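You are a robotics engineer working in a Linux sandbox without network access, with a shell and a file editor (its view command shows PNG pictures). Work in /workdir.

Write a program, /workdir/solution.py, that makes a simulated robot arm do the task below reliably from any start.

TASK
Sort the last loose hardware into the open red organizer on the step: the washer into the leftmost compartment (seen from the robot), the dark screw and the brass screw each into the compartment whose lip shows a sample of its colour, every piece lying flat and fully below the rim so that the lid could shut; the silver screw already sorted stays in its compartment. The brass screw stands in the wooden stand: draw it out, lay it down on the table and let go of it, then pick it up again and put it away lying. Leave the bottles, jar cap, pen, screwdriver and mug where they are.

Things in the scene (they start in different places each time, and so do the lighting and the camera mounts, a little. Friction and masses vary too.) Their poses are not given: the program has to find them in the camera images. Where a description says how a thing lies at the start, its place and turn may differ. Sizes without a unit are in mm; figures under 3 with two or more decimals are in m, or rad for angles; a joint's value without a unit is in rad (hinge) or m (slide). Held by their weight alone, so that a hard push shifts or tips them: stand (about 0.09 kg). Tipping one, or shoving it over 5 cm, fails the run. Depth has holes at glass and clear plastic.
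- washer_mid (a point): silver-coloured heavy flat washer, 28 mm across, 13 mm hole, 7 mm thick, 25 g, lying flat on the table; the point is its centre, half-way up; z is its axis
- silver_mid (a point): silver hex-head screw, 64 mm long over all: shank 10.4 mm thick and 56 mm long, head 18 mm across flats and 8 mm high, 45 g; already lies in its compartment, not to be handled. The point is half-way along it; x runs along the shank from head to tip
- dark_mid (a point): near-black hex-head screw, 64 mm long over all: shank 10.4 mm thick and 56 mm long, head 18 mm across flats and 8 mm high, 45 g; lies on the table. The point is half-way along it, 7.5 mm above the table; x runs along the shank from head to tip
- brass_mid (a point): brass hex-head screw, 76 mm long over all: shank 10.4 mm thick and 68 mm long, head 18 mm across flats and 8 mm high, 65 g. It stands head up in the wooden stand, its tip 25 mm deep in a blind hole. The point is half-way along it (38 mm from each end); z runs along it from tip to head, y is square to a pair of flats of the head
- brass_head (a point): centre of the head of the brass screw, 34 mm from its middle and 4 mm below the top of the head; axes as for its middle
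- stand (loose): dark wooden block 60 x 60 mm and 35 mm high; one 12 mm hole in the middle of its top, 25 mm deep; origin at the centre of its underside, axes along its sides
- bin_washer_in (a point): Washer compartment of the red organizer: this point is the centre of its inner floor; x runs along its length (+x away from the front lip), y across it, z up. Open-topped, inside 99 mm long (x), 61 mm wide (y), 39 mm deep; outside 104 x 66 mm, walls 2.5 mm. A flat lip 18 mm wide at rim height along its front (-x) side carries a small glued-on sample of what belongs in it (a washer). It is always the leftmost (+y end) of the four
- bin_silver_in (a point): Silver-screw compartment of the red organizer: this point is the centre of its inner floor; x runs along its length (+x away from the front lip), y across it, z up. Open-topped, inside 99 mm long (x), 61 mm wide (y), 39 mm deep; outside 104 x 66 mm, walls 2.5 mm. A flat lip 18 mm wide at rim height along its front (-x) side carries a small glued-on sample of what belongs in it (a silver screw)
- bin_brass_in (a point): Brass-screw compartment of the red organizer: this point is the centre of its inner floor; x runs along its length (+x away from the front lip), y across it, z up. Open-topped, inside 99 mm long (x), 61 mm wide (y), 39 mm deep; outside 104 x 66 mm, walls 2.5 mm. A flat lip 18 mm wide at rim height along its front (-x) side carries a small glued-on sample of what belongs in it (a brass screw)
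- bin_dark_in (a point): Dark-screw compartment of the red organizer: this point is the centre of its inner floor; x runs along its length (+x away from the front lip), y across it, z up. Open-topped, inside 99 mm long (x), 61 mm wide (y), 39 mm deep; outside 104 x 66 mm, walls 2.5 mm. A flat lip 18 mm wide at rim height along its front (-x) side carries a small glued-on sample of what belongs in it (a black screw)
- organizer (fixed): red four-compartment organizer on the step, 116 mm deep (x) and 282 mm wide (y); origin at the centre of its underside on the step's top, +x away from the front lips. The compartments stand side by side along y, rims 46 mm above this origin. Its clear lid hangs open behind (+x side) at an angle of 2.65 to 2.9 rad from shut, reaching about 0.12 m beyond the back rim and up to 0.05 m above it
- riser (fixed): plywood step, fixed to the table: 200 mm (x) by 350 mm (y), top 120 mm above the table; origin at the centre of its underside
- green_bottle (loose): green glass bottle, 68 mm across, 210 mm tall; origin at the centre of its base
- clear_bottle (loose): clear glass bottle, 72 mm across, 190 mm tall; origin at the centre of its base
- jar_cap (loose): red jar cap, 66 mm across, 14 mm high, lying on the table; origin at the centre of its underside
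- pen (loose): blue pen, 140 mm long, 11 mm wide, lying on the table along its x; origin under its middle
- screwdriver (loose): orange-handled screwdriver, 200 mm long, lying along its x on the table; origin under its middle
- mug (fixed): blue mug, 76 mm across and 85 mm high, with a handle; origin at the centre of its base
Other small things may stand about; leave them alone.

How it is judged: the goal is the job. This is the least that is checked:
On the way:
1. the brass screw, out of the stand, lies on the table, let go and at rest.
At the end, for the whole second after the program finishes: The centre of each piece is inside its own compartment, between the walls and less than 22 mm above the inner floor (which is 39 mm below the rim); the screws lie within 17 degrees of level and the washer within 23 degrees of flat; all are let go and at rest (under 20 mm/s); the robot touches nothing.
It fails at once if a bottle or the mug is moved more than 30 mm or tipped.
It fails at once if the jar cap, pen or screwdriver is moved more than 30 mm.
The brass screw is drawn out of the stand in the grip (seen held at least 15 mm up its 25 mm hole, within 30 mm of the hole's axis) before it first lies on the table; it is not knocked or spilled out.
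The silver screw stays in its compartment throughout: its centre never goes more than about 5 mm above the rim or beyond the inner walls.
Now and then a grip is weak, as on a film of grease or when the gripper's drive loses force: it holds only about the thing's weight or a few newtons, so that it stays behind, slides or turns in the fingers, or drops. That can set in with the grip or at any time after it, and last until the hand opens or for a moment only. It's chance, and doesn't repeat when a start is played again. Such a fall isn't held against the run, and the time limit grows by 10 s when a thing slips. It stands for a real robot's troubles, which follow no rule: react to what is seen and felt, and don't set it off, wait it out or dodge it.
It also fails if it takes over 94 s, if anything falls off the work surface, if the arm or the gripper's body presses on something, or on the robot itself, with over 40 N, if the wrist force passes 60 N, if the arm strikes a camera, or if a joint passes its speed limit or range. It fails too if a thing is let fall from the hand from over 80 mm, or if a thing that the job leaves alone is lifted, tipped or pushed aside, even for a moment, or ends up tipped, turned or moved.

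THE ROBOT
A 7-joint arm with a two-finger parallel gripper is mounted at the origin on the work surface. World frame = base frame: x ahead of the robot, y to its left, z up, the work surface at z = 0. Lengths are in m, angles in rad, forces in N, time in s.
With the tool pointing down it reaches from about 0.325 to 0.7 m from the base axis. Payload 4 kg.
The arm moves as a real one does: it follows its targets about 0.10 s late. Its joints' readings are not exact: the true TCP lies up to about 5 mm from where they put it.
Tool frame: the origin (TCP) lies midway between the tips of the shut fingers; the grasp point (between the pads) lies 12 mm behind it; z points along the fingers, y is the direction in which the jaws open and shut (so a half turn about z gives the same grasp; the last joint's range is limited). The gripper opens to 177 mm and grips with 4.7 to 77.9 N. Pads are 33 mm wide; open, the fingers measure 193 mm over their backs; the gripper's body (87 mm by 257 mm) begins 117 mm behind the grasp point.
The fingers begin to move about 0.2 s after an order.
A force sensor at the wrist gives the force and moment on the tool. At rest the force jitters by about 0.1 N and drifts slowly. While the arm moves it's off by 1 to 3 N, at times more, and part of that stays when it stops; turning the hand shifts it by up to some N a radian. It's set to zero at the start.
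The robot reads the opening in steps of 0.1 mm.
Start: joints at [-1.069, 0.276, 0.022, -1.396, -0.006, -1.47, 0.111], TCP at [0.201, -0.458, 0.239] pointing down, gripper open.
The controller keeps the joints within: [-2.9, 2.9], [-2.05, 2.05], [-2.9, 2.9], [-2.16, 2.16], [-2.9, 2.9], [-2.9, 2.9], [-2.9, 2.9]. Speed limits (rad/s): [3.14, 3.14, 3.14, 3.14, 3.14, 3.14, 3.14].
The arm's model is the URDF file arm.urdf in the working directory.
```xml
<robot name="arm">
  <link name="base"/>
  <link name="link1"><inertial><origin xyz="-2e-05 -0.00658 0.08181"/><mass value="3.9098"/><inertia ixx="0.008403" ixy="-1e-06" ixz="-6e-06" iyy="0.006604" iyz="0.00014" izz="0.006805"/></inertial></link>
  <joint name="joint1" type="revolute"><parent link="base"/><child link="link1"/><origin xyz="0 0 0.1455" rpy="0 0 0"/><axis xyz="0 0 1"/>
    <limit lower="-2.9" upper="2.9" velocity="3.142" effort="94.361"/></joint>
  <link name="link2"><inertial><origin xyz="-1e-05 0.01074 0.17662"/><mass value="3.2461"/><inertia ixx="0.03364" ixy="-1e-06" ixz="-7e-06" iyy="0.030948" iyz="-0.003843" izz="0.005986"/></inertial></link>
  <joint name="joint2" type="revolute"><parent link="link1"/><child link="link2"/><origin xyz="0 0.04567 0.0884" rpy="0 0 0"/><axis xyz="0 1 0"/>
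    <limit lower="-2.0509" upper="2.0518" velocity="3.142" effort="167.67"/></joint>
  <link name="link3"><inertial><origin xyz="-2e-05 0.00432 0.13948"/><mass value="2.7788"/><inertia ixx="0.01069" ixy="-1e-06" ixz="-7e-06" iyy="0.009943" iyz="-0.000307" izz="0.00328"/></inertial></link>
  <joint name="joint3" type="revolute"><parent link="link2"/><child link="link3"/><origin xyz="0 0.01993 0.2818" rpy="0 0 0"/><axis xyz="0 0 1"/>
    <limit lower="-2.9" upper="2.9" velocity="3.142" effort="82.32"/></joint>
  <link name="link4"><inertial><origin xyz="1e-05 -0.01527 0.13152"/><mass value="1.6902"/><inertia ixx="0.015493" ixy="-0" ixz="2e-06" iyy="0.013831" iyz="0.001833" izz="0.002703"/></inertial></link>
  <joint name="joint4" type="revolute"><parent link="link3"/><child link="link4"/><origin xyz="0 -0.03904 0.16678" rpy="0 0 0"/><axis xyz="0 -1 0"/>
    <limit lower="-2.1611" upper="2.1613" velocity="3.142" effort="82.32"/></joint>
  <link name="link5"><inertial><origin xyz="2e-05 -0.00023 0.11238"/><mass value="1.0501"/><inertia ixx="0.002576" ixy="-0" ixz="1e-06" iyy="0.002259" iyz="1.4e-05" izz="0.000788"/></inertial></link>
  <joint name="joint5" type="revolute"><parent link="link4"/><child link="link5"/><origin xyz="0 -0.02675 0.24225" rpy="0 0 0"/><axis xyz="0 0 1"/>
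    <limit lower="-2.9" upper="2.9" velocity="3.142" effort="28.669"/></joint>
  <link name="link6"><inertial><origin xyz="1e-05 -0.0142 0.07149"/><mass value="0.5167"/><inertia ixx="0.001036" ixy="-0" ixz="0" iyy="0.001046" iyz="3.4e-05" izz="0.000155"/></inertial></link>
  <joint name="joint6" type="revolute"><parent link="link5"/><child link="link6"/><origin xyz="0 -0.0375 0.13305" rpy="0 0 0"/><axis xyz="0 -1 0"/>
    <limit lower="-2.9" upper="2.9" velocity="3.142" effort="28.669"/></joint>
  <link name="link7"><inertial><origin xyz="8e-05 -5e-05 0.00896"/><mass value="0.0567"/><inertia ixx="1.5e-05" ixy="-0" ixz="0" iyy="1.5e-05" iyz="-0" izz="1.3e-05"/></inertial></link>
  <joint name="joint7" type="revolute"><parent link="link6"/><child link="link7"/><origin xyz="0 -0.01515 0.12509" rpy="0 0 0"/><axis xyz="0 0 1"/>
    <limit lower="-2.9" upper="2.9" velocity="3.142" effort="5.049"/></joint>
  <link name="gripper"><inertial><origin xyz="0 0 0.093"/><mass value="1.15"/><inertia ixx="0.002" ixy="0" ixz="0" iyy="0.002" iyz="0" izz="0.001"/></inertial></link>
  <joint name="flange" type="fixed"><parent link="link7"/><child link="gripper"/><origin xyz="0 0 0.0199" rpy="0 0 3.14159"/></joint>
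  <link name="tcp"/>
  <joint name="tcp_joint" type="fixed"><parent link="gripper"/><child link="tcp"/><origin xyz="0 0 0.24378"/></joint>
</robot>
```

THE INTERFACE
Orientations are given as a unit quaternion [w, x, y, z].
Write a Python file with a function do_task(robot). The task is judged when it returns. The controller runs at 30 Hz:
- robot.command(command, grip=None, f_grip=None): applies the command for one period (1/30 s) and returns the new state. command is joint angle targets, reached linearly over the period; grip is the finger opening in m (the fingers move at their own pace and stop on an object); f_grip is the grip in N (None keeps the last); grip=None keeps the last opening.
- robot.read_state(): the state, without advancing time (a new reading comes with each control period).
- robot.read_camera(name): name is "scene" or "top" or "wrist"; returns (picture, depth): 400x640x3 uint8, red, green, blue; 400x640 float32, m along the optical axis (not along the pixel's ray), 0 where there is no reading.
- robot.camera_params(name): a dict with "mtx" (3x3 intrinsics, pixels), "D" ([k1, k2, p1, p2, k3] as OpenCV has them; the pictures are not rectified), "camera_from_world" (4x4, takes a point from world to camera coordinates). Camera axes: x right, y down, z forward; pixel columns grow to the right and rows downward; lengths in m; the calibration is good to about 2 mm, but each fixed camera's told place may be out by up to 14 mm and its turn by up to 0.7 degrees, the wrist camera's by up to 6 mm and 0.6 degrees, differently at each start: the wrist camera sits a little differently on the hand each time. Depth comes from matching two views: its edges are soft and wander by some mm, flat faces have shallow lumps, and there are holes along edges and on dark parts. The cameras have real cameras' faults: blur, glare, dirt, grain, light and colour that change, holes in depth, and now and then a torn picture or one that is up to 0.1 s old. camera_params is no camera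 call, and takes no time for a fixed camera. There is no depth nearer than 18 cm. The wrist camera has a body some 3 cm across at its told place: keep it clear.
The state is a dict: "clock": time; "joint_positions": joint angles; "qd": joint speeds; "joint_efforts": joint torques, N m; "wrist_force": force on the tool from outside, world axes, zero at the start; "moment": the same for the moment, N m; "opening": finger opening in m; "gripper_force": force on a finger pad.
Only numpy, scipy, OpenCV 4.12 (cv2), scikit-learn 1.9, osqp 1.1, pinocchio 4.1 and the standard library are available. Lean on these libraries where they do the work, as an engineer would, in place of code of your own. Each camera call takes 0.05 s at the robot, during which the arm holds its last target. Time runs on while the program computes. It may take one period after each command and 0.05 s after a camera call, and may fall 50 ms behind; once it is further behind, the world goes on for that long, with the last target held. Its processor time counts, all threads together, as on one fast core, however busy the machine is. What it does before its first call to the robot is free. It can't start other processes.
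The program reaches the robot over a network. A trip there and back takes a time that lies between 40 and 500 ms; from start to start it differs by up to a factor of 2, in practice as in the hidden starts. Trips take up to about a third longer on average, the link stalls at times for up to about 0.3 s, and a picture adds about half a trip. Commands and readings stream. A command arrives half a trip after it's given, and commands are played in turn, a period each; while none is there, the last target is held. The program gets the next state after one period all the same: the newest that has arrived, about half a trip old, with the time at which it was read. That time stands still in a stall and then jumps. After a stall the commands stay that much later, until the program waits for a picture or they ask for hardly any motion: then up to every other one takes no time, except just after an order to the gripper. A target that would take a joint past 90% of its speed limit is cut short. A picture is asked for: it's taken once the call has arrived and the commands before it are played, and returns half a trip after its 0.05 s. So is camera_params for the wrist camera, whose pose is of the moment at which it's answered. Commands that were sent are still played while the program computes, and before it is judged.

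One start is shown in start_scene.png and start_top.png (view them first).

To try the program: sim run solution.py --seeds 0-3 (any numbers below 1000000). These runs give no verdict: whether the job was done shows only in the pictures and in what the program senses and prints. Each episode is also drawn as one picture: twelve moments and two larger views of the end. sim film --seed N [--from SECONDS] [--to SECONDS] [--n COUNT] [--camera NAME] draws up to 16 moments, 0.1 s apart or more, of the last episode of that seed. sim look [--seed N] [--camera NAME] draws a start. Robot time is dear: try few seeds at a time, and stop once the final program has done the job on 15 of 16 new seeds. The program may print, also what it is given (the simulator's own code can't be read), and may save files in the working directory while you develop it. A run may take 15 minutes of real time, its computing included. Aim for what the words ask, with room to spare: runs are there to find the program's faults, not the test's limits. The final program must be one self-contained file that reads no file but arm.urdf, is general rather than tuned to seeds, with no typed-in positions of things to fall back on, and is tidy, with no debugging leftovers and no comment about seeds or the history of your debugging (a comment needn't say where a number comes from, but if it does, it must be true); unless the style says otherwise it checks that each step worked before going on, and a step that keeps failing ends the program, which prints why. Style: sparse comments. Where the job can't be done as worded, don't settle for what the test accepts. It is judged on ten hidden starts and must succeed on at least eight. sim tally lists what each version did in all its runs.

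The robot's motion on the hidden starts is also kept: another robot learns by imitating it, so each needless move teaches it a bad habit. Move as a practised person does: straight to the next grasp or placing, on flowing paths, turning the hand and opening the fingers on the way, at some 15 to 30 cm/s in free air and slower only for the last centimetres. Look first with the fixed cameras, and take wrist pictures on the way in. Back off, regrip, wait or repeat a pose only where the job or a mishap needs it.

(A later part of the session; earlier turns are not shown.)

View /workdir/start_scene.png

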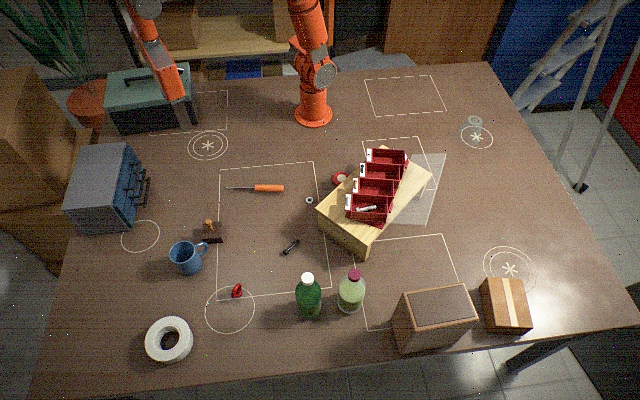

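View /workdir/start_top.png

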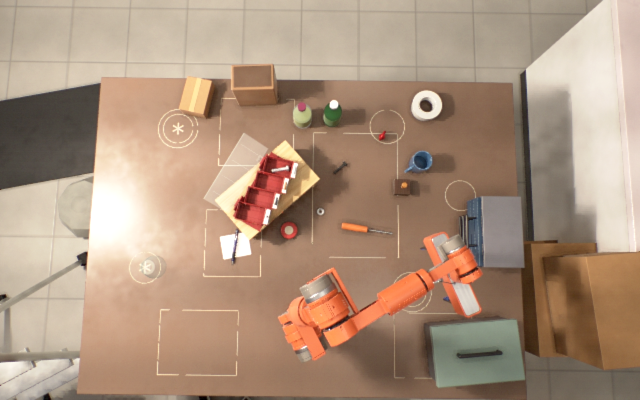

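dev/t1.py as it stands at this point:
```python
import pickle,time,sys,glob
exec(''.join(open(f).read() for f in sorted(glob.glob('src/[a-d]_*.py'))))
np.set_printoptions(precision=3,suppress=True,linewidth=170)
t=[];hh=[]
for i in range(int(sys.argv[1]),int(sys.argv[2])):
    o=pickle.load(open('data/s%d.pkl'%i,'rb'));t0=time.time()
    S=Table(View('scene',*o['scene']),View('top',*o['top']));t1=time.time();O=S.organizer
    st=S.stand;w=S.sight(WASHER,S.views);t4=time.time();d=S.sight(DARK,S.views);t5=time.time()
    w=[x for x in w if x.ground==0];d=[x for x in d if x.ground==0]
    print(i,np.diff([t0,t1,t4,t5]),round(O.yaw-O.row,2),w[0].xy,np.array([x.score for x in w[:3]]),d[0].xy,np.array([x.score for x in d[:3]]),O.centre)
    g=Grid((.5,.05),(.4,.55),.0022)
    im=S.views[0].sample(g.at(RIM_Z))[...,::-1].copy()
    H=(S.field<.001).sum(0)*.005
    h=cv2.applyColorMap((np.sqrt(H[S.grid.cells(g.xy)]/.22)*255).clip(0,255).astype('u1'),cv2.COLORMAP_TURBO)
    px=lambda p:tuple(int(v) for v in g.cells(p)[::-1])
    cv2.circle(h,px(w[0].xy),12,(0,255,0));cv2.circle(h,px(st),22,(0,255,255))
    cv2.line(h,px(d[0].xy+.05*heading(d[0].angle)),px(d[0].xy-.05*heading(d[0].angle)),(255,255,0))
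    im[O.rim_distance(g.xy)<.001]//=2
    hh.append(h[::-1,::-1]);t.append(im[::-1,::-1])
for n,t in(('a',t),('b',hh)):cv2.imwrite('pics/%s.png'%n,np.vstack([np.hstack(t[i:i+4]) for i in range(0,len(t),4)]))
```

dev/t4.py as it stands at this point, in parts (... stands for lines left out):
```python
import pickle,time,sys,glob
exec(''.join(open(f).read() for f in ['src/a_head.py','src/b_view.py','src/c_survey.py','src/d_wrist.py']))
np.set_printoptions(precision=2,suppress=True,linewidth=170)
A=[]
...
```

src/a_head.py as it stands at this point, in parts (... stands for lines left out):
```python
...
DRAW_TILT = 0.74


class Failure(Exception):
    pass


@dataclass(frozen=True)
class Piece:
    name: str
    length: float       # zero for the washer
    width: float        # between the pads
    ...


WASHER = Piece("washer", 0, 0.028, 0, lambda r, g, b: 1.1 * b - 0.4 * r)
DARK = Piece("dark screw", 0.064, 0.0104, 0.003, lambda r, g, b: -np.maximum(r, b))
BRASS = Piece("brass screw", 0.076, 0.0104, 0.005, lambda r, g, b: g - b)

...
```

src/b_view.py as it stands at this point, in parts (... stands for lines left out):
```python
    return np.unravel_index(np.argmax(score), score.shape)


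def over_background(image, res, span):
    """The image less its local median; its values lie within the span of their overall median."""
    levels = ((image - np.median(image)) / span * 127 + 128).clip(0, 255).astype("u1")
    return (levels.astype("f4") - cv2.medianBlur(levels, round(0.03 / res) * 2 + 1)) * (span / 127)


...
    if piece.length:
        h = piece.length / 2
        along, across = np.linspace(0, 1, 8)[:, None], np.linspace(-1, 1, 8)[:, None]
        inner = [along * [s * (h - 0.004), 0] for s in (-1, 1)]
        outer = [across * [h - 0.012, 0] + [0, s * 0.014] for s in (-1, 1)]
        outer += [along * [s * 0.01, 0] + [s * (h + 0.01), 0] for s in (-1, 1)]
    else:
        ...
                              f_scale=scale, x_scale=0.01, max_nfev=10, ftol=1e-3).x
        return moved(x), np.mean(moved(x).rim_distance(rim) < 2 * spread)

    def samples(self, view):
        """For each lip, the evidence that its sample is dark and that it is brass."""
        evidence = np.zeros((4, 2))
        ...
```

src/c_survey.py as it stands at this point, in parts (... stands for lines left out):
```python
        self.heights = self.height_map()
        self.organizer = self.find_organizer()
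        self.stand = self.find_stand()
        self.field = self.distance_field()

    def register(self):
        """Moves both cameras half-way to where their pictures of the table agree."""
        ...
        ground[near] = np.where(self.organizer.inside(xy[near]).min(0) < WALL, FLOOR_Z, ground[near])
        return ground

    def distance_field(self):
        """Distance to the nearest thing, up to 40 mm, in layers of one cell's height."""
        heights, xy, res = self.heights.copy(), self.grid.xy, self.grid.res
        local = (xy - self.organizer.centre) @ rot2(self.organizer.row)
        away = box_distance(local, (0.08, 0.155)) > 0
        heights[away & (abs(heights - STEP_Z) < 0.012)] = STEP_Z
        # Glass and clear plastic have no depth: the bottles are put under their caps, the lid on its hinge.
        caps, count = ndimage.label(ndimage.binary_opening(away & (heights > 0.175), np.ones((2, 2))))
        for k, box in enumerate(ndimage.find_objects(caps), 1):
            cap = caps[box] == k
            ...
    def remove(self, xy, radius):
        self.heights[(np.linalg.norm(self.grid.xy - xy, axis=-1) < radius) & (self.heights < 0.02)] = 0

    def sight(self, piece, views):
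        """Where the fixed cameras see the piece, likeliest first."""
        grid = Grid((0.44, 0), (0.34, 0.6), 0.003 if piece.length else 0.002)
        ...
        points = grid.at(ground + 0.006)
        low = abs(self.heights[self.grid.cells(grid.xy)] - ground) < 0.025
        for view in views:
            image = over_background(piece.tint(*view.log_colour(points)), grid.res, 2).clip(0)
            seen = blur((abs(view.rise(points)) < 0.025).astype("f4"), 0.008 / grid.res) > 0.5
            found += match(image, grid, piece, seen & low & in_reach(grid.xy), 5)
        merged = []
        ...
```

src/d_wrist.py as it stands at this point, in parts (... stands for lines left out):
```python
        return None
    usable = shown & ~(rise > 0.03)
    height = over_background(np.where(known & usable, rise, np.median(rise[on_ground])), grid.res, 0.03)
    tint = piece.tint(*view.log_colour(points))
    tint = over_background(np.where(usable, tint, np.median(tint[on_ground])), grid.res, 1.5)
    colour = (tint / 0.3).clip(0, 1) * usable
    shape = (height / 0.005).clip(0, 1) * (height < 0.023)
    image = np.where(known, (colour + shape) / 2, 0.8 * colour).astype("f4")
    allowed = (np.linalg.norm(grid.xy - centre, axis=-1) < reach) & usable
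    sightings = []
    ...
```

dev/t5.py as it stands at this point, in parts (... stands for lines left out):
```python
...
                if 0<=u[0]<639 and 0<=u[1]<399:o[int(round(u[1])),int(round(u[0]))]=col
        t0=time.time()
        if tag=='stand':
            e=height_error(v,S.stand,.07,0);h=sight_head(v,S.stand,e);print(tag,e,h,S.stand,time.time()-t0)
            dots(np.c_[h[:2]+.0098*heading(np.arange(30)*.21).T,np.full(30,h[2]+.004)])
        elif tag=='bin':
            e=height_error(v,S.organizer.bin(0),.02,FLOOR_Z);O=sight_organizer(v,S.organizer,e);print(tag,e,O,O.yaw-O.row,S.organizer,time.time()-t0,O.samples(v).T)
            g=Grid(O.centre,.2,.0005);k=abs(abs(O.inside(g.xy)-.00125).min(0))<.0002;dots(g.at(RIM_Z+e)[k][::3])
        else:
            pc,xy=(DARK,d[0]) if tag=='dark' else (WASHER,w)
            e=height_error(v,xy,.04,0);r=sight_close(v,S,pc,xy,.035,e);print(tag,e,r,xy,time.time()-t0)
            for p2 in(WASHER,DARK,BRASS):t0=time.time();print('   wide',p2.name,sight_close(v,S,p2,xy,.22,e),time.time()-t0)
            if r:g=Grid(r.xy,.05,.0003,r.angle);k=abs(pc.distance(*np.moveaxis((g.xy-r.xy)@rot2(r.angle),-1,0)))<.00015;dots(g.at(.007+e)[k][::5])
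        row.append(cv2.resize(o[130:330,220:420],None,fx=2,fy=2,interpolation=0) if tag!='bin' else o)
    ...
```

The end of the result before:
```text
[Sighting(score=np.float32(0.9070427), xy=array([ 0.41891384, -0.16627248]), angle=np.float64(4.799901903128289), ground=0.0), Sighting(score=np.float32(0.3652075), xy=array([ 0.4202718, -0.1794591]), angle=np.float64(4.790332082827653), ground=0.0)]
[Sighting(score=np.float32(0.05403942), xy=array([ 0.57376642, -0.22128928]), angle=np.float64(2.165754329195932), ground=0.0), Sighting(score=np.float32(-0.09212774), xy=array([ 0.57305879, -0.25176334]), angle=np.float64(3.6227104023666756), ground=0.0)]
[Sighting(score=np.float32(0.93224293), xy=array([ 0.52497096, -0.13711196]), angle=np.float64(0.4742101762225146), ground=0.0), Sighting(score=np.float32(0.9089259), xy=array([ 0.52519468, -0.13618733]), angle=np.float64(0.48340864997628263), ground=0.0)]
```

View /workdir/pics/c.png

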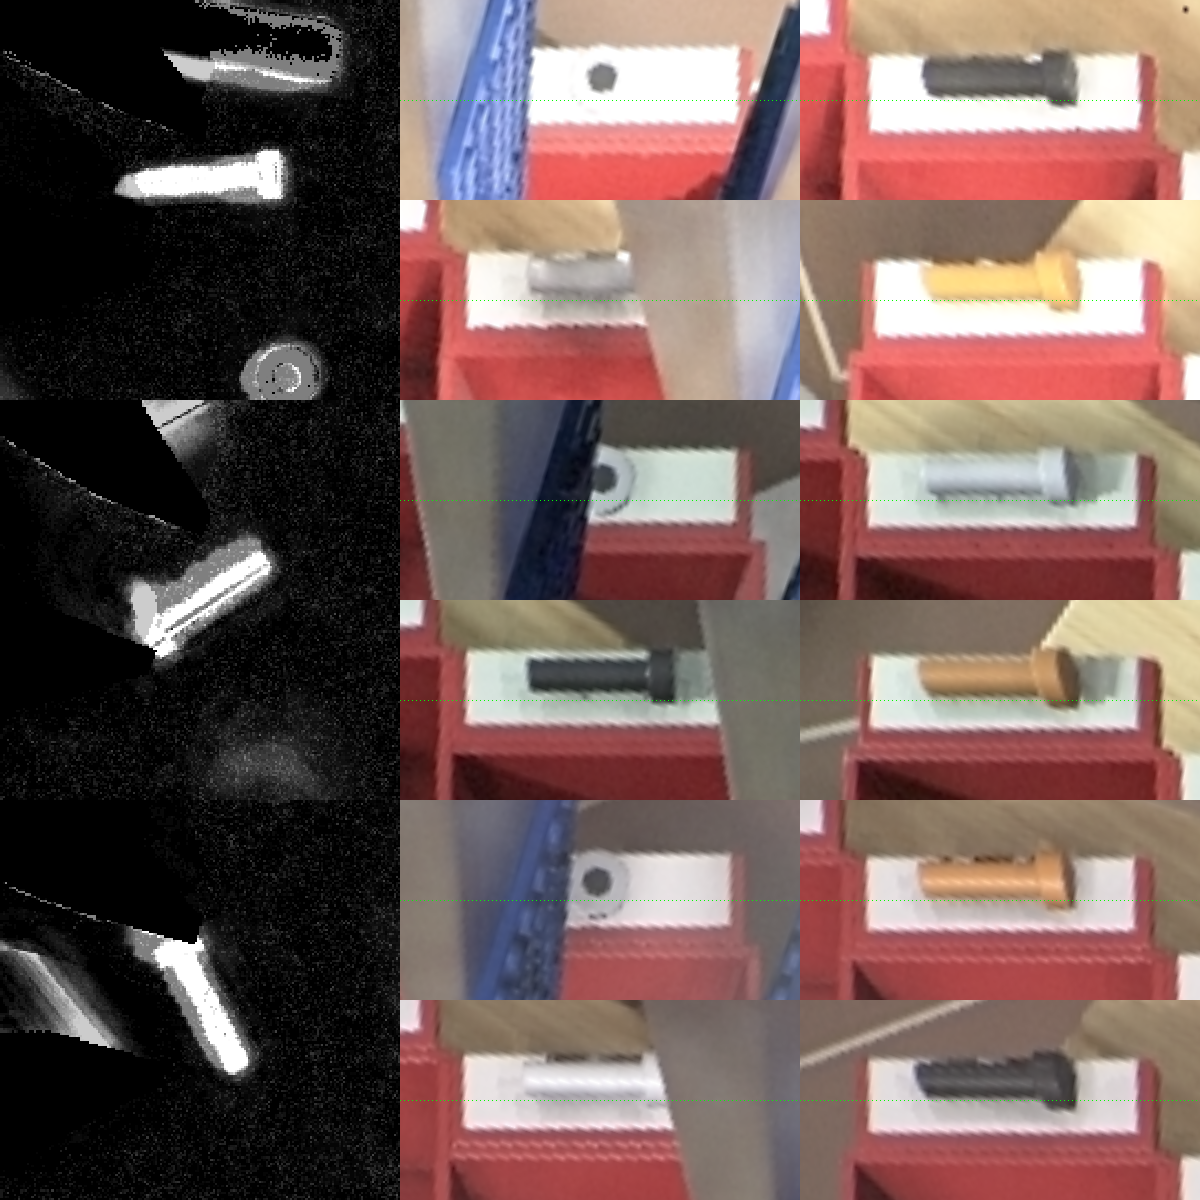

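```bash
cd /workdir; cat > dev/ed.py <<'E'
def sub(f,a,b):
    s=open(f).read();assert s.count(a)==1,(f,a,s.count(a));open(f,'w').write(s.replace(a,b))
def between(f,a,b,new):
    s=open(f).read();i=s.index(a);j=s.index(b,i) if b else len(s);open(f,'w').write(s[:i]+new+s[j:])
A,B,C,D,E,F=['/workdir/src/'+x for x in('a_head.py','b_view.py','c_survey.py','d_wrist.py','e_arm.py','f_job.py')]
E
cat > /tmp/e.py <<'E'
exec(open('/workdir/dev/ed.py').read())
sub(A,"-np.maximum(r, b))","-0.6 * np.maximum(r, b))")
sub(A,'''class Failure(Exception):
    pass
''','''class Failure(Exception):
    """The job cannot go on."""


class Mishap(Exception):
    """A step went wrong and can be tried again."""
''')
between(B,"    def samples(",None,'''    def samples(self, view, offset):
        """For each lip, the evidence that its sample is dark and that it is brass."""
        evidence = np.zeros((4, 2))
        for i in range(1, 4):
            lip = self.bin(i) - 0.0625 * heading(self.yaw)
            label = Grid(lip, (0.005, 0.024), 0.001, self.yaw).at(RIM_Z + offset)
            sample = Grid(lip, (0.002, 0.011), 0.001, self.yaw).at(RIM_Z + offset + 0.006)
            shown = view.shows(sample)
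            if shown.mean() > 0.5:
                white = np.percentile(view.log_colour(label)[:, view.shows(label)], 85, axis=1)
                red, _, blue = np.median(view.log_colour(sample)[:, shown], axis=1) - white
                evidence[i] = -red / 0.55 - 1, (red - blue) / 0.3 - 1
        return evidence.clip(-1, 1)

''')
sub(B,"def over_background(image, res, span):","def over_background(image, res, span, radius=0.03):")
sub(B,"round(0.03 / res)","round(radius / res)")
sub(B,"        inner = [along * [s * (h - 0.004), 0] for s in (-1, 1)]\n",
"""        shank = np.vstack([along * [h / 2 - 0.002, 0] + [0, y] for y in (-0.0025, 0, 0.0025)])
        inner = [shank + [k * (h / 2 - 0.002), 0] for k in range(-2, 2)]
""")
sub(C,"            image = over_background(piece.tint(*view.log_colour(points)), grid.res, 2).clip(0)\n",
"""            tint = piece.tint(*view.log_colour(points))
            image = np.minimum(*(over_background(tint, grid.res, 1.5, r) for r in (0.03, 0.12))).clip(0)
""")
sub(D,"""    colour = (tint / 0.3).clip(0, 1) * usable
    shape = (height / 0.005).clip(0, 1) * (height < 0.023)
    image = np.where(known, (colour + shape) / 2, 0.8 * colour)""","""    colour = ((tint - 0.08) / 0.24).clip(0, 1) * usable
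    shape = ((height - 0.001) / 0.004).clip(0, 1) * (height < 0.023)
    image = np.where(known, shape * (1 + colour) / 2, 0.8 * colour)""")
sub(C,"        self.field = self.distance_field()\n","        self.mark_stand(HEAD_Z + 0.006)\n")
sub(C,"    def distance_field(self):",'''    def mark_stand(self, height):
        radius = np.linalg.norm(self.grid.xy - self.stand, axis=-1)
        self.heights[radius < 0.028] = STAND_Z
        self.heights[radius < 0.013] = height
        self.field = self.distance_field()

    def distance_field(self):''')
sub(C,'"""Distance to the nearest thing, up to 40 mm, in layers of one cell\'s height."""','"""Distance to the nearest tall thing, up to 40 mm, in layers of one cell\'s height."""')
sub(C,"heights, xy, res = self.heights.copy(),","heights, xy, res = self.heights * (self.heights > 0.018),")
sub(C,"caps, count =","caps, _ =")
sub(C,'''    def sight(self''','''    def clutter(self, xy, ground):
        near = np.linalg.norm(self.grid.xy - xy, axis=-1) < 0.07
        return self.grid.xy[near & (self.heights > ground + 0.006)]

    def free_spots(self):
        """Places on the bare table, with the room around each."""
        bare = ndimage.binary_opening(self.heights > 0, np.ones((2, 2))) == 0
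        room = cv2.distanceTransform(bare.astype("u1"), cv2.DIST_L2, 5)[::5, ::5] * self.grid.res
        xy = self.grid.xy[::5, ::5]
        good = (room > 0.055) & (abs(np.linalg.norm(xy, axis=-1) - 0.53) < 0.11) & (xy[..., 0] > 0.3)
        return xy[good], room[good]

    def sight(self''')
sub('/workdir/dev/t5.py',"O.samples(v)","O.samples(v,e)")
E
python /tmp/e.py
cat > src/e_arm.py <<'E'


# ---------------------------------------------------------------- motion

SPEED, ACCELERATION, JOINT_SPEED = 0.3, 0.9, 1.8
LEVER = np.array([1, 1, 1, 0.15, 0.3])      # makes a length of a change of pose


def curve(waypoints, count):
    """Evenly spaced poses on a smooth path that rounds the waypoints, and its length."""
    degree = min(2, len(waypoints) - 1)
    knots = np.r_[[0] * degree, np.linspace(0, 1, len(waypoints) - degree + 1), [1] * degree]
    spline, u = BSpline(knots, np.array(waypoints), degree), np.linspace(0, 1, 300)
    s = np.r_[0, np.cumsum(np.linalg.norm(np.diff(spline(u), axis=0) * LEVER, axis=1))]
    return spline(np.interp(np.linspace(0, s[-1], count), s, u)), s[-1]


def schedule(poses, joints, length, gentle_start, gentle_end):
    """Distance along the path at each control period."""
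    s, ds = np.linspace(0, length, len(poses), retstep=True)
    bend = np.linalg.norm(np.gradient(np.gradient(poses * LEVER, ds, axis=0), ds, axis=0), axis=1)
    v = np.minimum(JOINT_SPEED / abs(joints(s, 1)).max(1), np.sqrt(ACCELERATION / (bend + 1e-6))).clip(max=SPEED)
    if gentle_start:
        v = np.minimum(v, 0.05 + 3 * s)
    if gentle_end:
        v = np.minimum(v, 0.03 + 4 * (length - s - 0.004).clip(0))
    v[[0, -1]] = 0
    v = np.sqrt((v ** 2 + 2 * ACCELERATION * abs(s[:, None] - s)).min(1))
    t = np.r_[0, np.cumsum(2 * ds / (v[1:] + v[:-1]))]
    steps = np.interp(np.arange(-2 * DT, t[-1] + 4 * DT, DT), t, s)
    return np.r_[np.convolve(steps, np.array([1, 2, 2, 1]) / 6, "valid")[:-1], length]


class Arm:
    def __init__(self, robot):
        self.robot, self.state = robot, robot.read_state()
        self.q, self.opening = self.state["joint_positions"].copy(), self.state["opening"]
        tool = fk(self.q)
        self.pose = np.r_[tool[:3, 3], np.arctan2(tool[1, 0], tool[0, 0]), 0]
        self.forces, self.holding = [self.state["wrist_force"]], False
        self.lens = robot.camera_params("wrist")
        told = np.linalg.inv(self.lens["camera_from_world"] @ tool)
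        for _ in range(4):
            self.mount = calibrate(View("wrist", *robot.read_camera("wrist"), self.lens, told), self.opening)
            if self.mount is not None:
                return
        raise Failure("the wrist camera does not see the finger pads")

    def tick(self, q=None):
        self.q = self.q if q is None else q
        self.state = self.robot.command(self.q, grip=self.opening, f_grip=GRIP_FORCE)
        self.forces.append(self.state["wrist_force"])

    def measured(self):
        return fk(self.state["joint_positions"])

    def bumped(self, limit):
        before = np.median(self.forces[-16:-3] or self.forces, axis=0)
        return np.linalg.norm(self.forces[-1] - before) > limit

    def lost_hold(self):
        return self.holding and self.state["opening"] < 0.004

    def move(self, waypoints, opening=None, gentle_start=False, gentle_end=False):
        """Follows a smooth path. Returns False if it was stopped short by a contact."""
        poses, length = curve([self.pose, *waypoints], 161)
        if length < 0.0005:
            return True
        knots = [self.q]
        for pose in poses[4::4]:
            knots.append(ik(pose, knots[-1]))
            if knots[-1] is None:
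                raise Mishap("the path leaves the arm's reach")
        joints = CubicSpline(np.linspace(0, length, len(knots)), knots)
        steps = schedule(poses, joints, length, gentle_start, gentle_end)

        def go(s):
            self.pose = np.array([np.interp(s, np.linspace(0, length, len(poses)), c) for c in poses.T])
            self.tick(joints(s))

        for i, s in enumerate(steps):
            if opening is not None and s >= min(0.06, length / 3):
                self.opening = opening
            go(s)
            if self.lost_hold():
                for k in i + np.cumsum(np.linspace(0.9, 0.1, 7)):
                    go(np.interp(k, np.arange(len(steps)), steps))
                self.holding = False
                raise Mishap("it slipped out of the fingers")
            if self.bumped(9 if gentle_end and length - s < 0.05 else 16):
                apart = np.linalg.norm(joints(steps[:i + 1]) - self.state["joint_positions"], axis=1)
                for back in np.linspace(s, steps[apart.argmin()], 4)[1:]:
                    go(back)
                self.settle()
                self.forces = self.forces[-1:]
                return False
        return True

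    def settle(self):
        for _ in range(30):
            if np.linalg.norm(self.measured()[:3, 3] - self.pose[:3]) < 0.0015:
                break
            self.tick()

    def look(self):
        self.settle()
        picture, depth = self.robot.read_camera("wrist")
        self.state = self.robot.read_state()
        tool = self.measured()
        view = View("wrist", picture, depth, self.lens, tool @ self.mount)
        hide_hand(view, tool, self.state["opening"])
        return view

    def grip(self):
        """Shuts the fingers and returns the width of what they hold."""
        self.opening, widths = 0.0, [self.state["opening"]]
        for _ in range(60):
            self.tick()
            widths.append(self.state["opening"])
            stopped = len(widths) > 4 and np.ptp(widths[-4:]) < 0.0004
            if stopped and widths[-1] < widths[0] - 0.002 and (self.state["gripper_force"] > 0.5 or len(widths) > 25):
                break
        self.holding = widths[-1] > 0.004
        return widths[-1]

    def release(self, opening):
        self.opening, self.holding = opening, False
        for _ in range(45):
            self.tick()
            if self.state["opening"] > opening - 0.002:
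                return
        raise Failure("the fingers do not open")
E
cat > src/f_job.py <<'E'


# ---------------------------------------------------------------- the job

@dataclass
class Grasp:
    pose: np.ndarray
    opening: float
    ahead: float        # the piece's middle from the TCP, along the hand's heading
    height: float       # the TCP above what the piece lies on


def crowding(clearance, enough):
    return 0.008 / (np.clip(clearance, 0, enough) + 0.001) - 0.008 / (enough + 0.001)


def turn(a, b):
    """About how far the last joint turns between two poses."""
    return abs(a[3] - np.arctan2(a[1], a[0]) - b[3] + np.arctan2(b[1], b[0]))


def upper_hand(opening):
    points = hand_points(opening)
    return points[points[:, 2] < -0.055]


def head_in_hand(side):
    """Where the brass screw's head is gripped: in the pads' corner that will be lowest."""
    return np.array([-side * (PAD_HALF - 0.0075), 0, -0.0075])


def pose_around(point, in_hand, yaw, tilt):
    pose = np.r_[point, hand_yaw(yaw, point), tilt]
    pose[:3] -= frame(pose)[:3, :3] @ in_hand
    return pose


class Job:
    def __init__(self, robot):
        self.robot = robot
        self.table = Table(*self.fixed_views())
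        self.arm = Arm(robot)
        self.home = self.arm.pose.copy()
        self.offset = 0.0       # where the joint readings put the table's height
        self.aligned = False
        self.samples = np.zeros((4, 2))
        self.ruled_out = []

    def run(self):
        washer, dark = (self.first_sight(piece) for piece in (WASHER, DARK))
        self.table_sightings = [s for s in (washer, dark) if s]
        self.sort(WASHER, washer)
        self.sort(DARK, dark)
        self.sort(BRASS, self.lay_down_brass())
        self.arm.move([raised(self.arm.pose, max(0, RIM_Z + 0.04 - self.arm.pose[2]))], gentle_start=True)
        self.arm.settle()

    def fixed_views(self):
        return [View(name, *self.robot.read_camera(name), self.robot.camera_params(name))
                for name in ("scene", "top")]

    def first_sight(self, piece):
        return next((s for s in self.table.sight(piece, self.table.views) if s.ground == 0), None)

    def bin_of(self, piece):
        if piece is WASHER:
            return 0
        dark, brass = max(permutations((1, 2, 3), 2), key=lambda b: self.samples[b[0], 0] + self.samples[b[1], 1])
        return dark if piece is DARK else brass

    def over_bin(self, index):
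        """The poses above a compartment that the arm can reach, one for each way round."""
        xy, yaw = self.table.organizer.bin(index), self.table.organizer.yaw
        poses = [np.r_[xy, RIM_Z + 0.045, hand_yaw(yaw + k * np.pi, xy), 0] for k in (0, 1)]
        poses = [pose for pose in poses if reachable(pose)]
        if not poses:
            raise Failure("a compartment is out of reach")
        return poses

    def measure_offset(self, view, xy, half, z):
        error = height_error(view, xy, half, z)
        self.offset = self.offset if error is None else error

    # ------------------------------------------------------------ getting about

    def travel(self, goal, opening=None, load=None, landing=False):
        """Goes to a pose on the shortest arc that keeps clear of everything."""
        start = self.arm.pose
        points = hand_points(max(self.arm.state["opening"], opening or 0))
        points = points if load is None else np.vstack([points, load])
        depth = self.table.ground(start[None, :2])[0] + 0.042 - start[2]
        if np.linalg.norm(start[:2] - self.table.stand) < 0.03 and self.arm.holding:
            depth = 0.035
        leave = [raised(start, depth)] if depth > 0.01 else []
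        arrive = [raised(goal, 0.02), goal] if landing else [goal]
        arcs = []
        for rise, fall in product((0, 0.04, 0.08, 0.13, 0.19, 0.26), (0, 0.03, 0.07, 0.12, 0.18)):
            up = [raised((leave or [start])[0], rise + 0.015 * len(leave))] if rise or leave else []
            down = [raised(arrive[0], fall + 0.02 * landing)] if fall or landing else []
            waypoints = leave + up + down + arrive
            if max(w[2] for w in waypoints) < 0.34:
                arcs.append((*curve([start, *waypoints], 32), waypoints))
        best, shortfall = None, np.inf
        for poses, _, waypoints in sorted(arcs, key=lambda arc: arc[1]):
            clear = self.table.clearance(poses, points)
            aside = [np.linalg.norm((poses - end) * LEVER * [1, 1, 0, 1, 1], axis=1) for end in (start, goal)]
            wanted = np.minimum(clear[0] + 0.5 * aside[0], clear[-1] + 0.5 * aside[1]).clip(max=0.028)
            if (wanted - clear).max() < shortfall - 0.001:
                best, shortfall = waypoints, (wanted - clear).max()
            if shortfall < 0.004:
                break
        if shortfall > 0.02:
            raise Mishap("there is no clear way")
        arrived = self.arm.move(best, opening, bool(leave), landing)
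        if not arrived and not landing:
            raise Mishap("the hand met something on its way")

    # ------------------------------------------------------------ lying pieces

    def choose_grasp(self, piece, seen, clutter, keep_yaw):
        """The grasp with the most room for the least turning."""
        clutter = clutter[piece.distance(*((clutter - seen.xy) @ rot2(seen.angle)).T) > (0.005 if keep_yaw else 0.012)]
        grip_point = seen.xy - piece.balance * heading(seen.angle)
        if piece.length:
            yaws = seen.angle + np.array([0, np.pi])
        else:
            yaws = self.arm.pose[3] + np.arange(24) * np.pi / 12
        targets, options = self.over_bin(self.bin_of(piece)), []
        for yaw, tilt in product(yaws, (0, -0.3, 0.3)):
            xy, height = grip_point - 0.008 * np.sign(tilt) * heading(yaw), 0.002 + PAD_HALF * abs(np.sin(tilt))
            pose = np.r_[xy, seen.ground + height, hand_yaw(yaw, xy), tilt]
            now, later = turn(self.arm.pose, pose), min(turn(pose, target) for target in targets)
            local = (clutter - xy) @ rot2(yaw)
            fits = []
            for slack, penalty in ((0.018, 0), (0.012, 0.25), (0.007, 0.7)):
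                room = box_distance(local, (PAD_HALF, (piece.width + slack) / 2 + 0.005)).min(initial=1)
                fits.append((penalty + crowding(room, 0.008), piece.width + slack))
            tight, opening = min(fits)
            cost = tight + 4 * abs(tilt) + (0.8 if keep_yaw else 0.3) * now + 0.3 * later + 0.03 * (now - later) ** 2
            options.append((cost, Grasp(pose, opening, (seen.xy - xy) @ heading(yaw), height)))
        clear = self.table.clearance([grasp.pose for _, grasp in options], upper_hand(piece.width + 0.018))
        for k in np.argsort([cost for cost, _ in options] + crowding(clear, 0.025)):
            grasp = options[k][1]
            if (clear[k] > 0 or not keep_yaw) and reachable(grasp.pose) and reachable(raised(grasp.pose, 0.08)):
                return grasp
        raise Mishap("there is no room to grip it")

    def pick(self, piece, guess):
        table, arm = self.table, self.arm
        grasp = self.choose_grasp(piece, guess, table.clutter(guess.xy, guess.ground), False)
        hover = raised(grasp.pose, HOVER if guess.ground == 0 else 0.08)
        if np.linalg.norm((hover - arm.pose) * LEVER) > 0.03 or arm.opening < piece.width:
            self.travel(hover, piece.width + 0.018)
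        for _ in range(2):
            view = arm.look()
            self.measure_offset(view, guess.xy, 0.04, guess.ground)
            seen = sight_close(view, table, piece, guess.xy, 0.04, self.offset)
            if seen:
                break
        else:
            self.ruled_out.append(guess.xy)
            raise Mishap("it is not where it was expected")
        if not self.aligned and np.linalg.norm(seen.xy - guess.xy) < 0.025:
            table.shift(seen.xy - guess.xy)
        self.aligned = True
        points = view.solid_points(2)[0]
        points = points[(abs(points[:, 2] - seen.ground - self.offset - 0.03) < 0.025)
                        & (np.linalg.norm(points[:, :2] - seen.xy, axis=1) < 0.06)]
        grasp = self.choose_grasp(piece, seen, points[:, :2], True)
        goal = raised(grasp.pose, self.offset)
        drop = arm.pose[2] - goal[2]
        arrived = arm.move([raised(goal, 0.75 * drop), raised(goal, 0.3 * drop), goal], grasp.opening, gentle_end=True)
        if not arrived and arm.pose[2] > goal[2] + 0.003:
            raise Mishap("the fingers landed on something")
        width = arm.grip()
        if not piece.width - 0.004 < width < max(piece.width + 0.003, 0.022):
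            arm.release(grasp.opening)
            raise Mishap("the fingers did not close on it")
        table.remove(seen.xy, piece.length / 2 + 0.02)
        return grasp

    def see_bins(self, view, index):
        table = self.table
        self.measure_offset(view, table.organizer.bin(index), 0.02, FLOOR_Z)
        fitted = sight_organizer(view, table.organizer, self.offset)
        if fitted:
            table.organizer = fitted
            self.samples += fitted.samples(view, self.offset)
        return fitted is not None

    def place(self, piece, grasp):
        arm, tilt = self.arm, grasp.pose[4]
        load = np.array([[grasp.ahead + x * piece.length / 2, 0, 0.003] for x in (-1, 1)])
        for _ in range(4):
            index = self.bin_of(piece)
            hover = min(self.over_bin(index), key=lambda pose: turn(arm.pose, pose)) + [0, 0, 0, 0, tilt]
            hover[:2] -= grasp.ahead * heading(hover[3])
            self.travel(hover, load=load)
            if not self.see_bins(arm.look(), index) or index != self.bin_of(piece):
                continue
            centre, yaw = self.table.organizer.bin(index), hover[3] + wrap(self.table.organizer.yaw - hover[3], np.pi)
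            goal = np.r_[centre - grasp.ahead * heading(yaw), FLOOR_Z + self.offset + grasp.height + 0.0005, yaw, tilt]
            arm.move([raised(goal, 0.07), raised(goal, 0.04), goal], gentle_end=True)
            if arm.pose[2] < RIM_Z + self.offset - 0.01:
                break
        else:
            raise Failure(f"the {piece.name} cannot be lowered into its compartment")
        arm.release(min(arm.state["opening"] + 0.018, 0.037))
        seen = sight_close(arm.look(), self.table, piece, centre, 0.025, self.offset)
        if not self.in_place(piece, seen):
            raise Mishap("it is not seen lying in its compartment")

    def in_place(self, piece, seen):
        return bool(seen) and seen.ground == FLOOR_Z and self.table.organizer.inside(seen.xy)[self.bin_of(piece)] < 0

    def search(self, piece):
        """Finds a piece that has got away: from above, then with the fixed cameras."""
        def from_above(xy):
            pose = np.r_[xy, 0, hand_yaw(self.arm.pose[3], xy), 0]
            for z in (HOVER, 0.15, RIM_Z + 0.045, 0.25):
                if z > self.arm.pose[2] - 0.02 and self.table.clearance([raised(pose, z)], hand_points(0.05))[0] > 0.02:
                    break
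            self.travel(raised(pose, z), piece.width + 0.018)
            view = self.arm.look()
            return (sight_close(view, self.table, piece, xy, 0.06, self.offset)
                    or sight_close(view, self.table, piece, xy, 0.26, self.offset))

        def from_afar():
            views = self.fixed_views()
            for view, first in zip(views, self.table.views):
                view.pose = first.pose
            fresh = (s for s in self.table.sight(piece, views)
                     if s.score > 0.15 and all(np.linalg.norm(s.xy - xy) > 0.02 for xy in self.ruled_out))
            return next(fresh, None)

        seen = from_above(self.arm.pose[:2]) or from_afar() or from_above(self.table.organizer.centre)
        if not seen:
            self.travel(self.home)
            seen = from_afar()
        if not seen:
            raise Failure(f"the {piece.name} is nowhere to be seen")
        return seen

    def put_down(self):
        """After a mishap with something still in the hand: sets it on what is below."""
        if self.arm.holding:
            pose = self.arm.pose
            height = self.table.ground(pose[None, :2])[0] + self.offset + 0.003 + PAD_HALF * abs(np.sin(pose[4]))
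            self.arm.move([raised(pose, height - pose[2])], gentle_end=True)
            self.arm.release(self.arm.state["opening"] + 0.012)

    def sort(self, piece, guess):
        self.ruled_out = []
        for _ in range(5):
            try:
                if guess is None:
                    self.put_down()
                    guess = self.search(piece)
                if not self.in_place(piece, guess):
                    self.place(piece, self.pick(piece, guess))
                print(f"The {piece.name} lies in its compartment.")
                return
            except Mishap as mishap:
                print(f"The {piece.name}: {mishap}.")
                guess = None
        raise Failure(f"the {piece.name} could not be put away")

    # ------------------------------------------------------------ the standing screw

    def choose_laying(self, draw):
        """Where to lay the screw: its expected sighting, and the pose at which to let go."""
        side, table = np.sign(draw[4]), self.table
        targets = self.over_bin(self.bin_of(BRASS))
        spots, room = table.free_spots()
        way = np.linalg.norm(spots - table.stand, axis=1) + 0.7 * np.linalg.norm(spots - targets[0][:2], axis=1)
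        cost = 3 * way + 25 * (0.085 - room).clip(0)
        options = []
        for k, change in product(np.argsort(cost)[:30], (0, -0.4, 0.4, -0.9, 0.9)):
            angle = draw[3] + change + (np.pi if side < 0 else 0)
            head = np.r_[spots[k] - 0.034 * heading(angle), 0.0125]
            pose = pose_around(head, head_in_hand(side), draw[3] + change, -side * DRAW_TILT)
            effort = 0.4 * abs(change) + 0.3 * min(turn(pose, target) for target in targets)
            options.append((cost[k] + effort, Sighting(0, spots[k], angle), pose))
        if not options:
            raise Failure("there is no bare place to lay the brass screw")
        laying = table.clearance([pose for *_, pose in options], hand_points(0.036))
        picking = table.clearance([np.r_[s.xy, 0.002, pose[3], 0] for _, s, pose in options], hand_points(0.03))
        costs = np.array([c for c, *_ in options]) + 3 * crowding(laying, 0.035) + 2 * crowding(picking, 0.03)
        for k in np.argsort(costs)[:20]:
            _, expected, pose = options[k]
            if laying[k] > 0.008 and reachable(pose) and reachable(raised(pose, 0.07)):
                return costs[k], expected, pose
        return np.inf, None, None

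    def choose_draw(self):
        """A leaning grasp of the head, from which a swing the other way brings the screw level."""
        head, targets = np.r_[self.table.stand, HEAD_Z], self.over_bin(self.bin_of(BRASS))
        poses = [pose_around(head, head_in_hand(side), self.arm.pose[3] + k * np.pi / 12, side * DRAW_TILT)
                 for side, k in product((1, -1), range(24))]
        clear = np.minimum(*(self.table.clearance([backed(p, d) for p in poses], upper_hand(0.036)) for d in (0, 0.08)))
        costs = 3 * crowding(clear, 0.03) + [0.4 * turn(self.arm.pose, p) + 0.3 * min(turn(p, t) for t in targets)
                                             for p in poses]
        best = (np.inf,)
        for k in np.argsort(costs):
            draw = poses[k]
            if clear[k] > 0.005 and all(reachable(p) for p in (draw, backed(draw, 0.1), raised(draw, 0.06))):
                cost, expected, laying = self.choose_laying(draw)
                if expected:
                    return draw, expected, laying
        raise Failure("there is no room to draw the brass screw")

    def lay_down_brass(self):
        """Draws the screw out of the stand and leaves it on the table; returns where it lies."""
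        arm, table, drawn = self.arm, self.table, False
        draw, expected, laying = self.choose_draw()
        side = np.sign(draw[4])
        shank = np.array([side * np.sin(DRAW_TILT), 0, np.cos(DRAW_TILT)])
        load = head_in_hand(side) + np.array([[0.024], [0.048], [0.072]]) * shank
        for _ in range(4):
            try:
                self.put_down()
                self.travel(backed(draw, 0.085), 0.036)
                for _ in range(2):
                    view = arm.look()
                    self.measure_offset(view, table.stand, 0.07, 0)
                    head = sight_head(view, table.stand, self.offset)
                    if head is not None:
                        break
                else:
                    if drawn:
                        return None
                    raise Mishap("its head is not to be seen")
                goal = pose_around(head, head_in_hand(side), *draw[3:])
                if not arm.move([backed(goal, 0.06), backed(goal, 0.03), goal], gentle_end=True):
                    raise Mishap("the fingers landed on something")
                if abs(arm.grip() - HEAD_WIDTH - 0.001) > 0.004:
                    arm.release(0.036)
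                    raise Mishap("the fingers did not close on its head")
                drawn = True
                table.mark_stand(STAND_Z)
                self.travel(raised(laying, self.offset), load=load, landing=True)
                arm.release(0.036)
                return expected
            except Mishap as mishap:
                print(f"The brass screw: {mishap}.")
                if drawn and np.linalg.norm(arm.measured()[:2, 3] - table.stand) > 0.04:
                    return None
        raise Failure("the brass screw could not be drawn out of the stand")


def do_task(robot):
    try:
        Job(robot).run()
    except (Failure, Mishap) as reason:
        print(f"Stopped: {reason}.")
E
cat > dev/hook.py <<'E'


import pickle, builtins
_task = do_task
class Spy:
    def __init__(s, r): s.r=r; s.log=[]; s.pics=[]; s.ev=[]
    def command(s,q,grip=None,f_grip=None):
        st=s.r.command(q,grip=grip,f_grip=f_grip); s.log.append((np.array(q),grip,st)); return st
    def read_state(s): return s.r.read_state()
    def camera_params(s,n): return s.r.camera_params(n)
    def read_camera(s,n):
        im,d=s.r.read_camera(n); s.pics.append((n,im,d,s.r.camera_params(n) if n!='wrist' else None,s.r.read_state())); return im,d
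def do_task(robot):
    np.set_printoptions(precision=4,suppress=True,linewidth=200,legacy='1.25')
    spy=Spy(robot);G=globals();jobs=[]
    def P(*a): builtins.print('%5.1f'%robot.read_state()['clock'],*a)
    G['print']=P
    def trace(owner,name,fmt):
        f=G[name] if owner is None else getattr(owner,name)
        def g(*a,**k):
            r=f(*a,**k);t=fmt(a,r)
            if t is not None:P(' ',name,t)
            return r
        G.__setitem__(name,g) if owner is None else setattr(owner,name,g)
    def sc(a,r):
        spy.ev.append((len(spy.pics)-1,a[0].pose,a[2].name,a[3].copy(),a[4],a[5],r and (r.score,r.xy.copy(),r.angle,r.ground)))
        return (a[2].name,a[4],'off %.1f'%(a[5]*1e3),r and ('%.2f'%r.score,r.xy,(r.xy-a[3])*1e3,'%.2f'%r.angle,r.ground))
    trace(None,'sight_close',sc)
    trace(None,'sight_head',lambda a,r:r if r is None else (r,(r[:2]-a[1])*1e3))
    trace(Arm,'grip',lambda a,r:(r,round(a[0].state['gripper_force'],1)))
    trace(Arm,'move',lambda a,r:None if r else ('BUMP',a[0].pose))
    trace(Job,'see_bins',lambda a,r:(r,a[2],'off %.1f'%(a[0].offset*1e3),a[0].samples[1:].T.round(1).tolist()))
    trace(Job,'choose_grasp',lambda a,r:(r.pose,round(r.opening,3),a[0].table.clearance([r.pose],upper_hand(.04))) if a[4] else None)
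    trace(Job,'choose_draw',lambda a,r:(r[0],r[2]))
    trace(Job,'__init__',lambda a,r:jobs.append(a[0]))
    try:_task(spy)
    finally:
        key=int(abs(spy.pics[1][3]['camera_from_world'][0,3])*1e6);P('key',key)
        J=jobs[0];pickle.dump(dict(log=spy.log,pics=spy.pics,ev=spy.ev,lens=J.arm.lens,mount=J.arm.mount),open('/workdir/data/run_%d.pkl'%key,'wb'))
E
cat > dev/build.sh <<'E'
cd /workdir; cat src/[a-f]_*.py > solution.py; cat solution.py dev/hook.py > dev/dbg.py
E
sh dev/build.sh; export OMP_NUM_THREADS=1; python dev/t1.py 0 16; python dev/t5.py | sed 's/np.float[0-9]*//g' | cut -c1-130
```

```text
0 [0.269 0.199 0.227] 0.31 [ 0.498 -0.019] [1.023 0.015] [0.158 0.394] [0.493 0.358 0.087] [0.474 0.3  ]
1 [0.165 0.162 0.218] 0.31 [ 0.516 -0.135] [1.133 0.017] [ 0.426 -0.173] [1.176 0.029 0.024] [0.585 0.23 ]
2 [0.15  0.161 0.215] 0.3 [ 0.463 -0.14 ] [0.734 0.005] [0.245 0.251] [0.463 0.215 0.093] [0.52  0.085]
3 [0.148 0.158 0.216] 0.3 [ 0.483 -0.199] [1.205 0.007] [ 0.382 -0.234] [0.634 0.109] [0.573 0.233]
4 [0.162 0.172 0.219] 0.34 [ 0.498 -0.079] [1.177 0.005] [ 0.468 -0.195] [1.313 0.405 0.243] [0.548 0.265]
5 [0.151 0.174 0.227] 0.3 [ 0.459 -0.074] [1.103 0.003] [ 0.43  -0.227] [0.398 0.125 0.068] [0.608 0.207]
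6 [0.162 0.172 0.227] 0.3 [ 0.433 -0.18 ] [1.179 0.009] [ 0.578 -0.275] [1.135 0.149 0.097] [0.522 0.111]
7 [0.16  0.169 0.226] 0.31 [ 0.489 -0.077] [1.225 0.002] [0.226 0.275] [0.93  0.62  0.062] [0.564 0.238]
8 [0.162 0.174 0.231] 0.31 [ 0.509 -0.249] [1.178 0.001] [ 0.432 -0.074] [0.331 0.265 0.123] [0.544 0.222]
9 [0.162 0.178 0.233] 0.3 [ 0.416 -0.101] [1.135 0.006] [ 0.527 -0.137] [1.018 0.353 0.173] [0.551 0.283]
10 [0.158 0.171 0.236] 0.31 [ 0.519 -0.091] [1.251 0.003] [ 0.569 -0.147] [0.494 0.163 0.064] [0.571 0.211]
11 [0.151 0.174 0.23 ] 0.3 [ 0.563 -0.113] [0.122] [ 0.451 -0.053] [0.485 0.031 0.006] [0.523 0.17 ]
12 [0.15  0.164 0.226] 0.31 [ 0.427 -0.104] [1.03  0.013] [ 0.578 -0.273] [0.442 0.154] [0.593 0.139]
13 [0.149 0.174 0.225] 0.3 [ 0.456 -0.092] [1.155 0.014] [ 0.461 -0.001] [1.081 0.121 0.111] [0.563 0.361]
14 [0.168 0.165 0.228] 0.31 [ 0.485 -0.024] [0.749] [ 0.46  -0.211] [1.294 0.024 0.012] [0.553 0.208]
15 [0.16  0.179 0.223] 0.32 [ 0.599 -0.225] [1.146 0.001] [ 0.509 -0.172] [1.252 0.122 0.061] [0.599 0.238]
stand -0.0023541887768530716 [ 0.5314 -0.2975  0.08  ] [ 0.54 -0.3 ] 0.020171165466308594
dark -0.003374652973887801 Sighting(score=(0.9109532), xy=array([ 0.4192, -0.1676]), angle=(4.782259465037502), ground=(0.0)) [ 0.
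   wide washer Sighting(score=(0.9863107), xy=array([ 0.5088, -0.132 ]), angle=(0.0), ground=(0.0)) 0.04721713066101074
   wide dark screw Sighting(score=(0.931252), xy=array([ 0.4192, -0.1681]), angle=(4.7860014358576715), ground=(0.0)) 0.1124730110
   wide brass screw None 0.12404441833496094
washer -0.0037236524361762735 Sighting(score=(0.872991), xy=array([ 0.5084, -0.1295]), angle=(0.0), ground=(0.0)) [ 0.516 -0.136] 
   wide washer Sighting(score=(0.89808553), xy=array([ 0.508 , -0.1295]), angle=(0.0), ground=(0.0)) 0.04997730255126953
   wide dark screw None 0.12130355834960938
   wide brass screw None 0.1233968734741211
bin -0.004360683634272303 Organizer(centre=array([0.5745, 0.2316]), row=(0.9264802054045311), yaw=(1.2330721408451026)) 0.30659193
 [ 0.      0.     -0.7888  1.    ]]
stand -0.001567915906497159 [ 0.4654 -0.2587  0.0807] [ 0.47 -0.26] 0.0158998966217041
dark -0.0042157277383514 Sighting(score=(0.6583071), xy=array([ 0.5725, -0.2222]), angle=(2.1764353632160396), ground=(0.0)) [ 0.5
   wide washer Sighting(score=(0.9785238), xy=array([ 0.4975, -0.02  ]), angle=(0.0), ground=(0.0)) 0.04572153091430664
   wide dark screw Sighting(score=(0.6866611), xy=array([ 0.5725, -0.222 ]), angle=(2.165875912965687), ground=(0.0)) 0.1111326217
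   wide brass screw None 0.1261909008026123
washer -0.0037110383747283185 Sighting(score=(0.9730648), xy=array([ 0.496, -0.018]), angle=(0.0), ground=(0.0)) [ 0.498 -0.02 ] 0
   wide washer Sighting(score=(0.9715832), xy=array([ 0.496, -0.018]), angle=(0.0), ground=(0.0)) 0.05009603500366211
   wide dark screw Sighting(score=(0.7008533), xy=array([ 0.5704, -0.2193]), angle=(2.1669305530972913), ground=(0.0)) 0.116736173
   wide brass screw None 0.12646222114562988
bin -0.0038468595743097423 Organizer(centre=array([0.4713, 0.2991]), row=(1.0646304237959647), yaw=(1.3759389123527836)) 0.3113084
 [ 0.     -1.     -1.      0.8234]]
stand -0.0014512976661326558 [ 0.542  -0.2224  0.0806] [ 0.55 -0.22] 0.019069194793701172
dark -0.0022034672167206846 Sighting(score=(0.8936855), xy=array([ 0.5242, -0.1373]), angle=(0.4768052932184413), ground=(0.0)) [ 
   wide washer Sighting(score=(0.9933371), xy=array([ 0.4134, -0.106 ]), angle=(0.0), ground=(0.0)) 0.04897165298461914
   wide dark screw Sighting(score=(0.89557505), xy=array([ 0.5245, -0.1375]), angle=(0.47624588688320946), ground=(0.0)) 0.1188910
   wide brass screw None 0.1217794418334961
washer -0.0017021179068145748 Sighting(score=(0.99360776), xy=array([ 0.412 , -0.1055]), angle=(0.0), ground=(0.0)) [ 0.416 -0.102
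   wide washer Sighting(score=(0.97864157), xy=array([ 0.412 , -0.1055]), angle=(0.0), ground=(0.0)) 0.04456663131713867
   wide dark screw Sighting(score=(0.78442174), xy=array([ 0.5232, -0.1366]), angle=(0.46625875525592475), ground=(0.0)) 0.1106929
   wide brass screw None 0.13012933731079102
bin -0.0027394263299941875 Organizer(centre=array([0.5443, 0.2765]), row=(0.9077308402602094), yaw=(1.214635616315696)) 0.30690477
 [ 0.      0.      0.819  -1.    ]]
```

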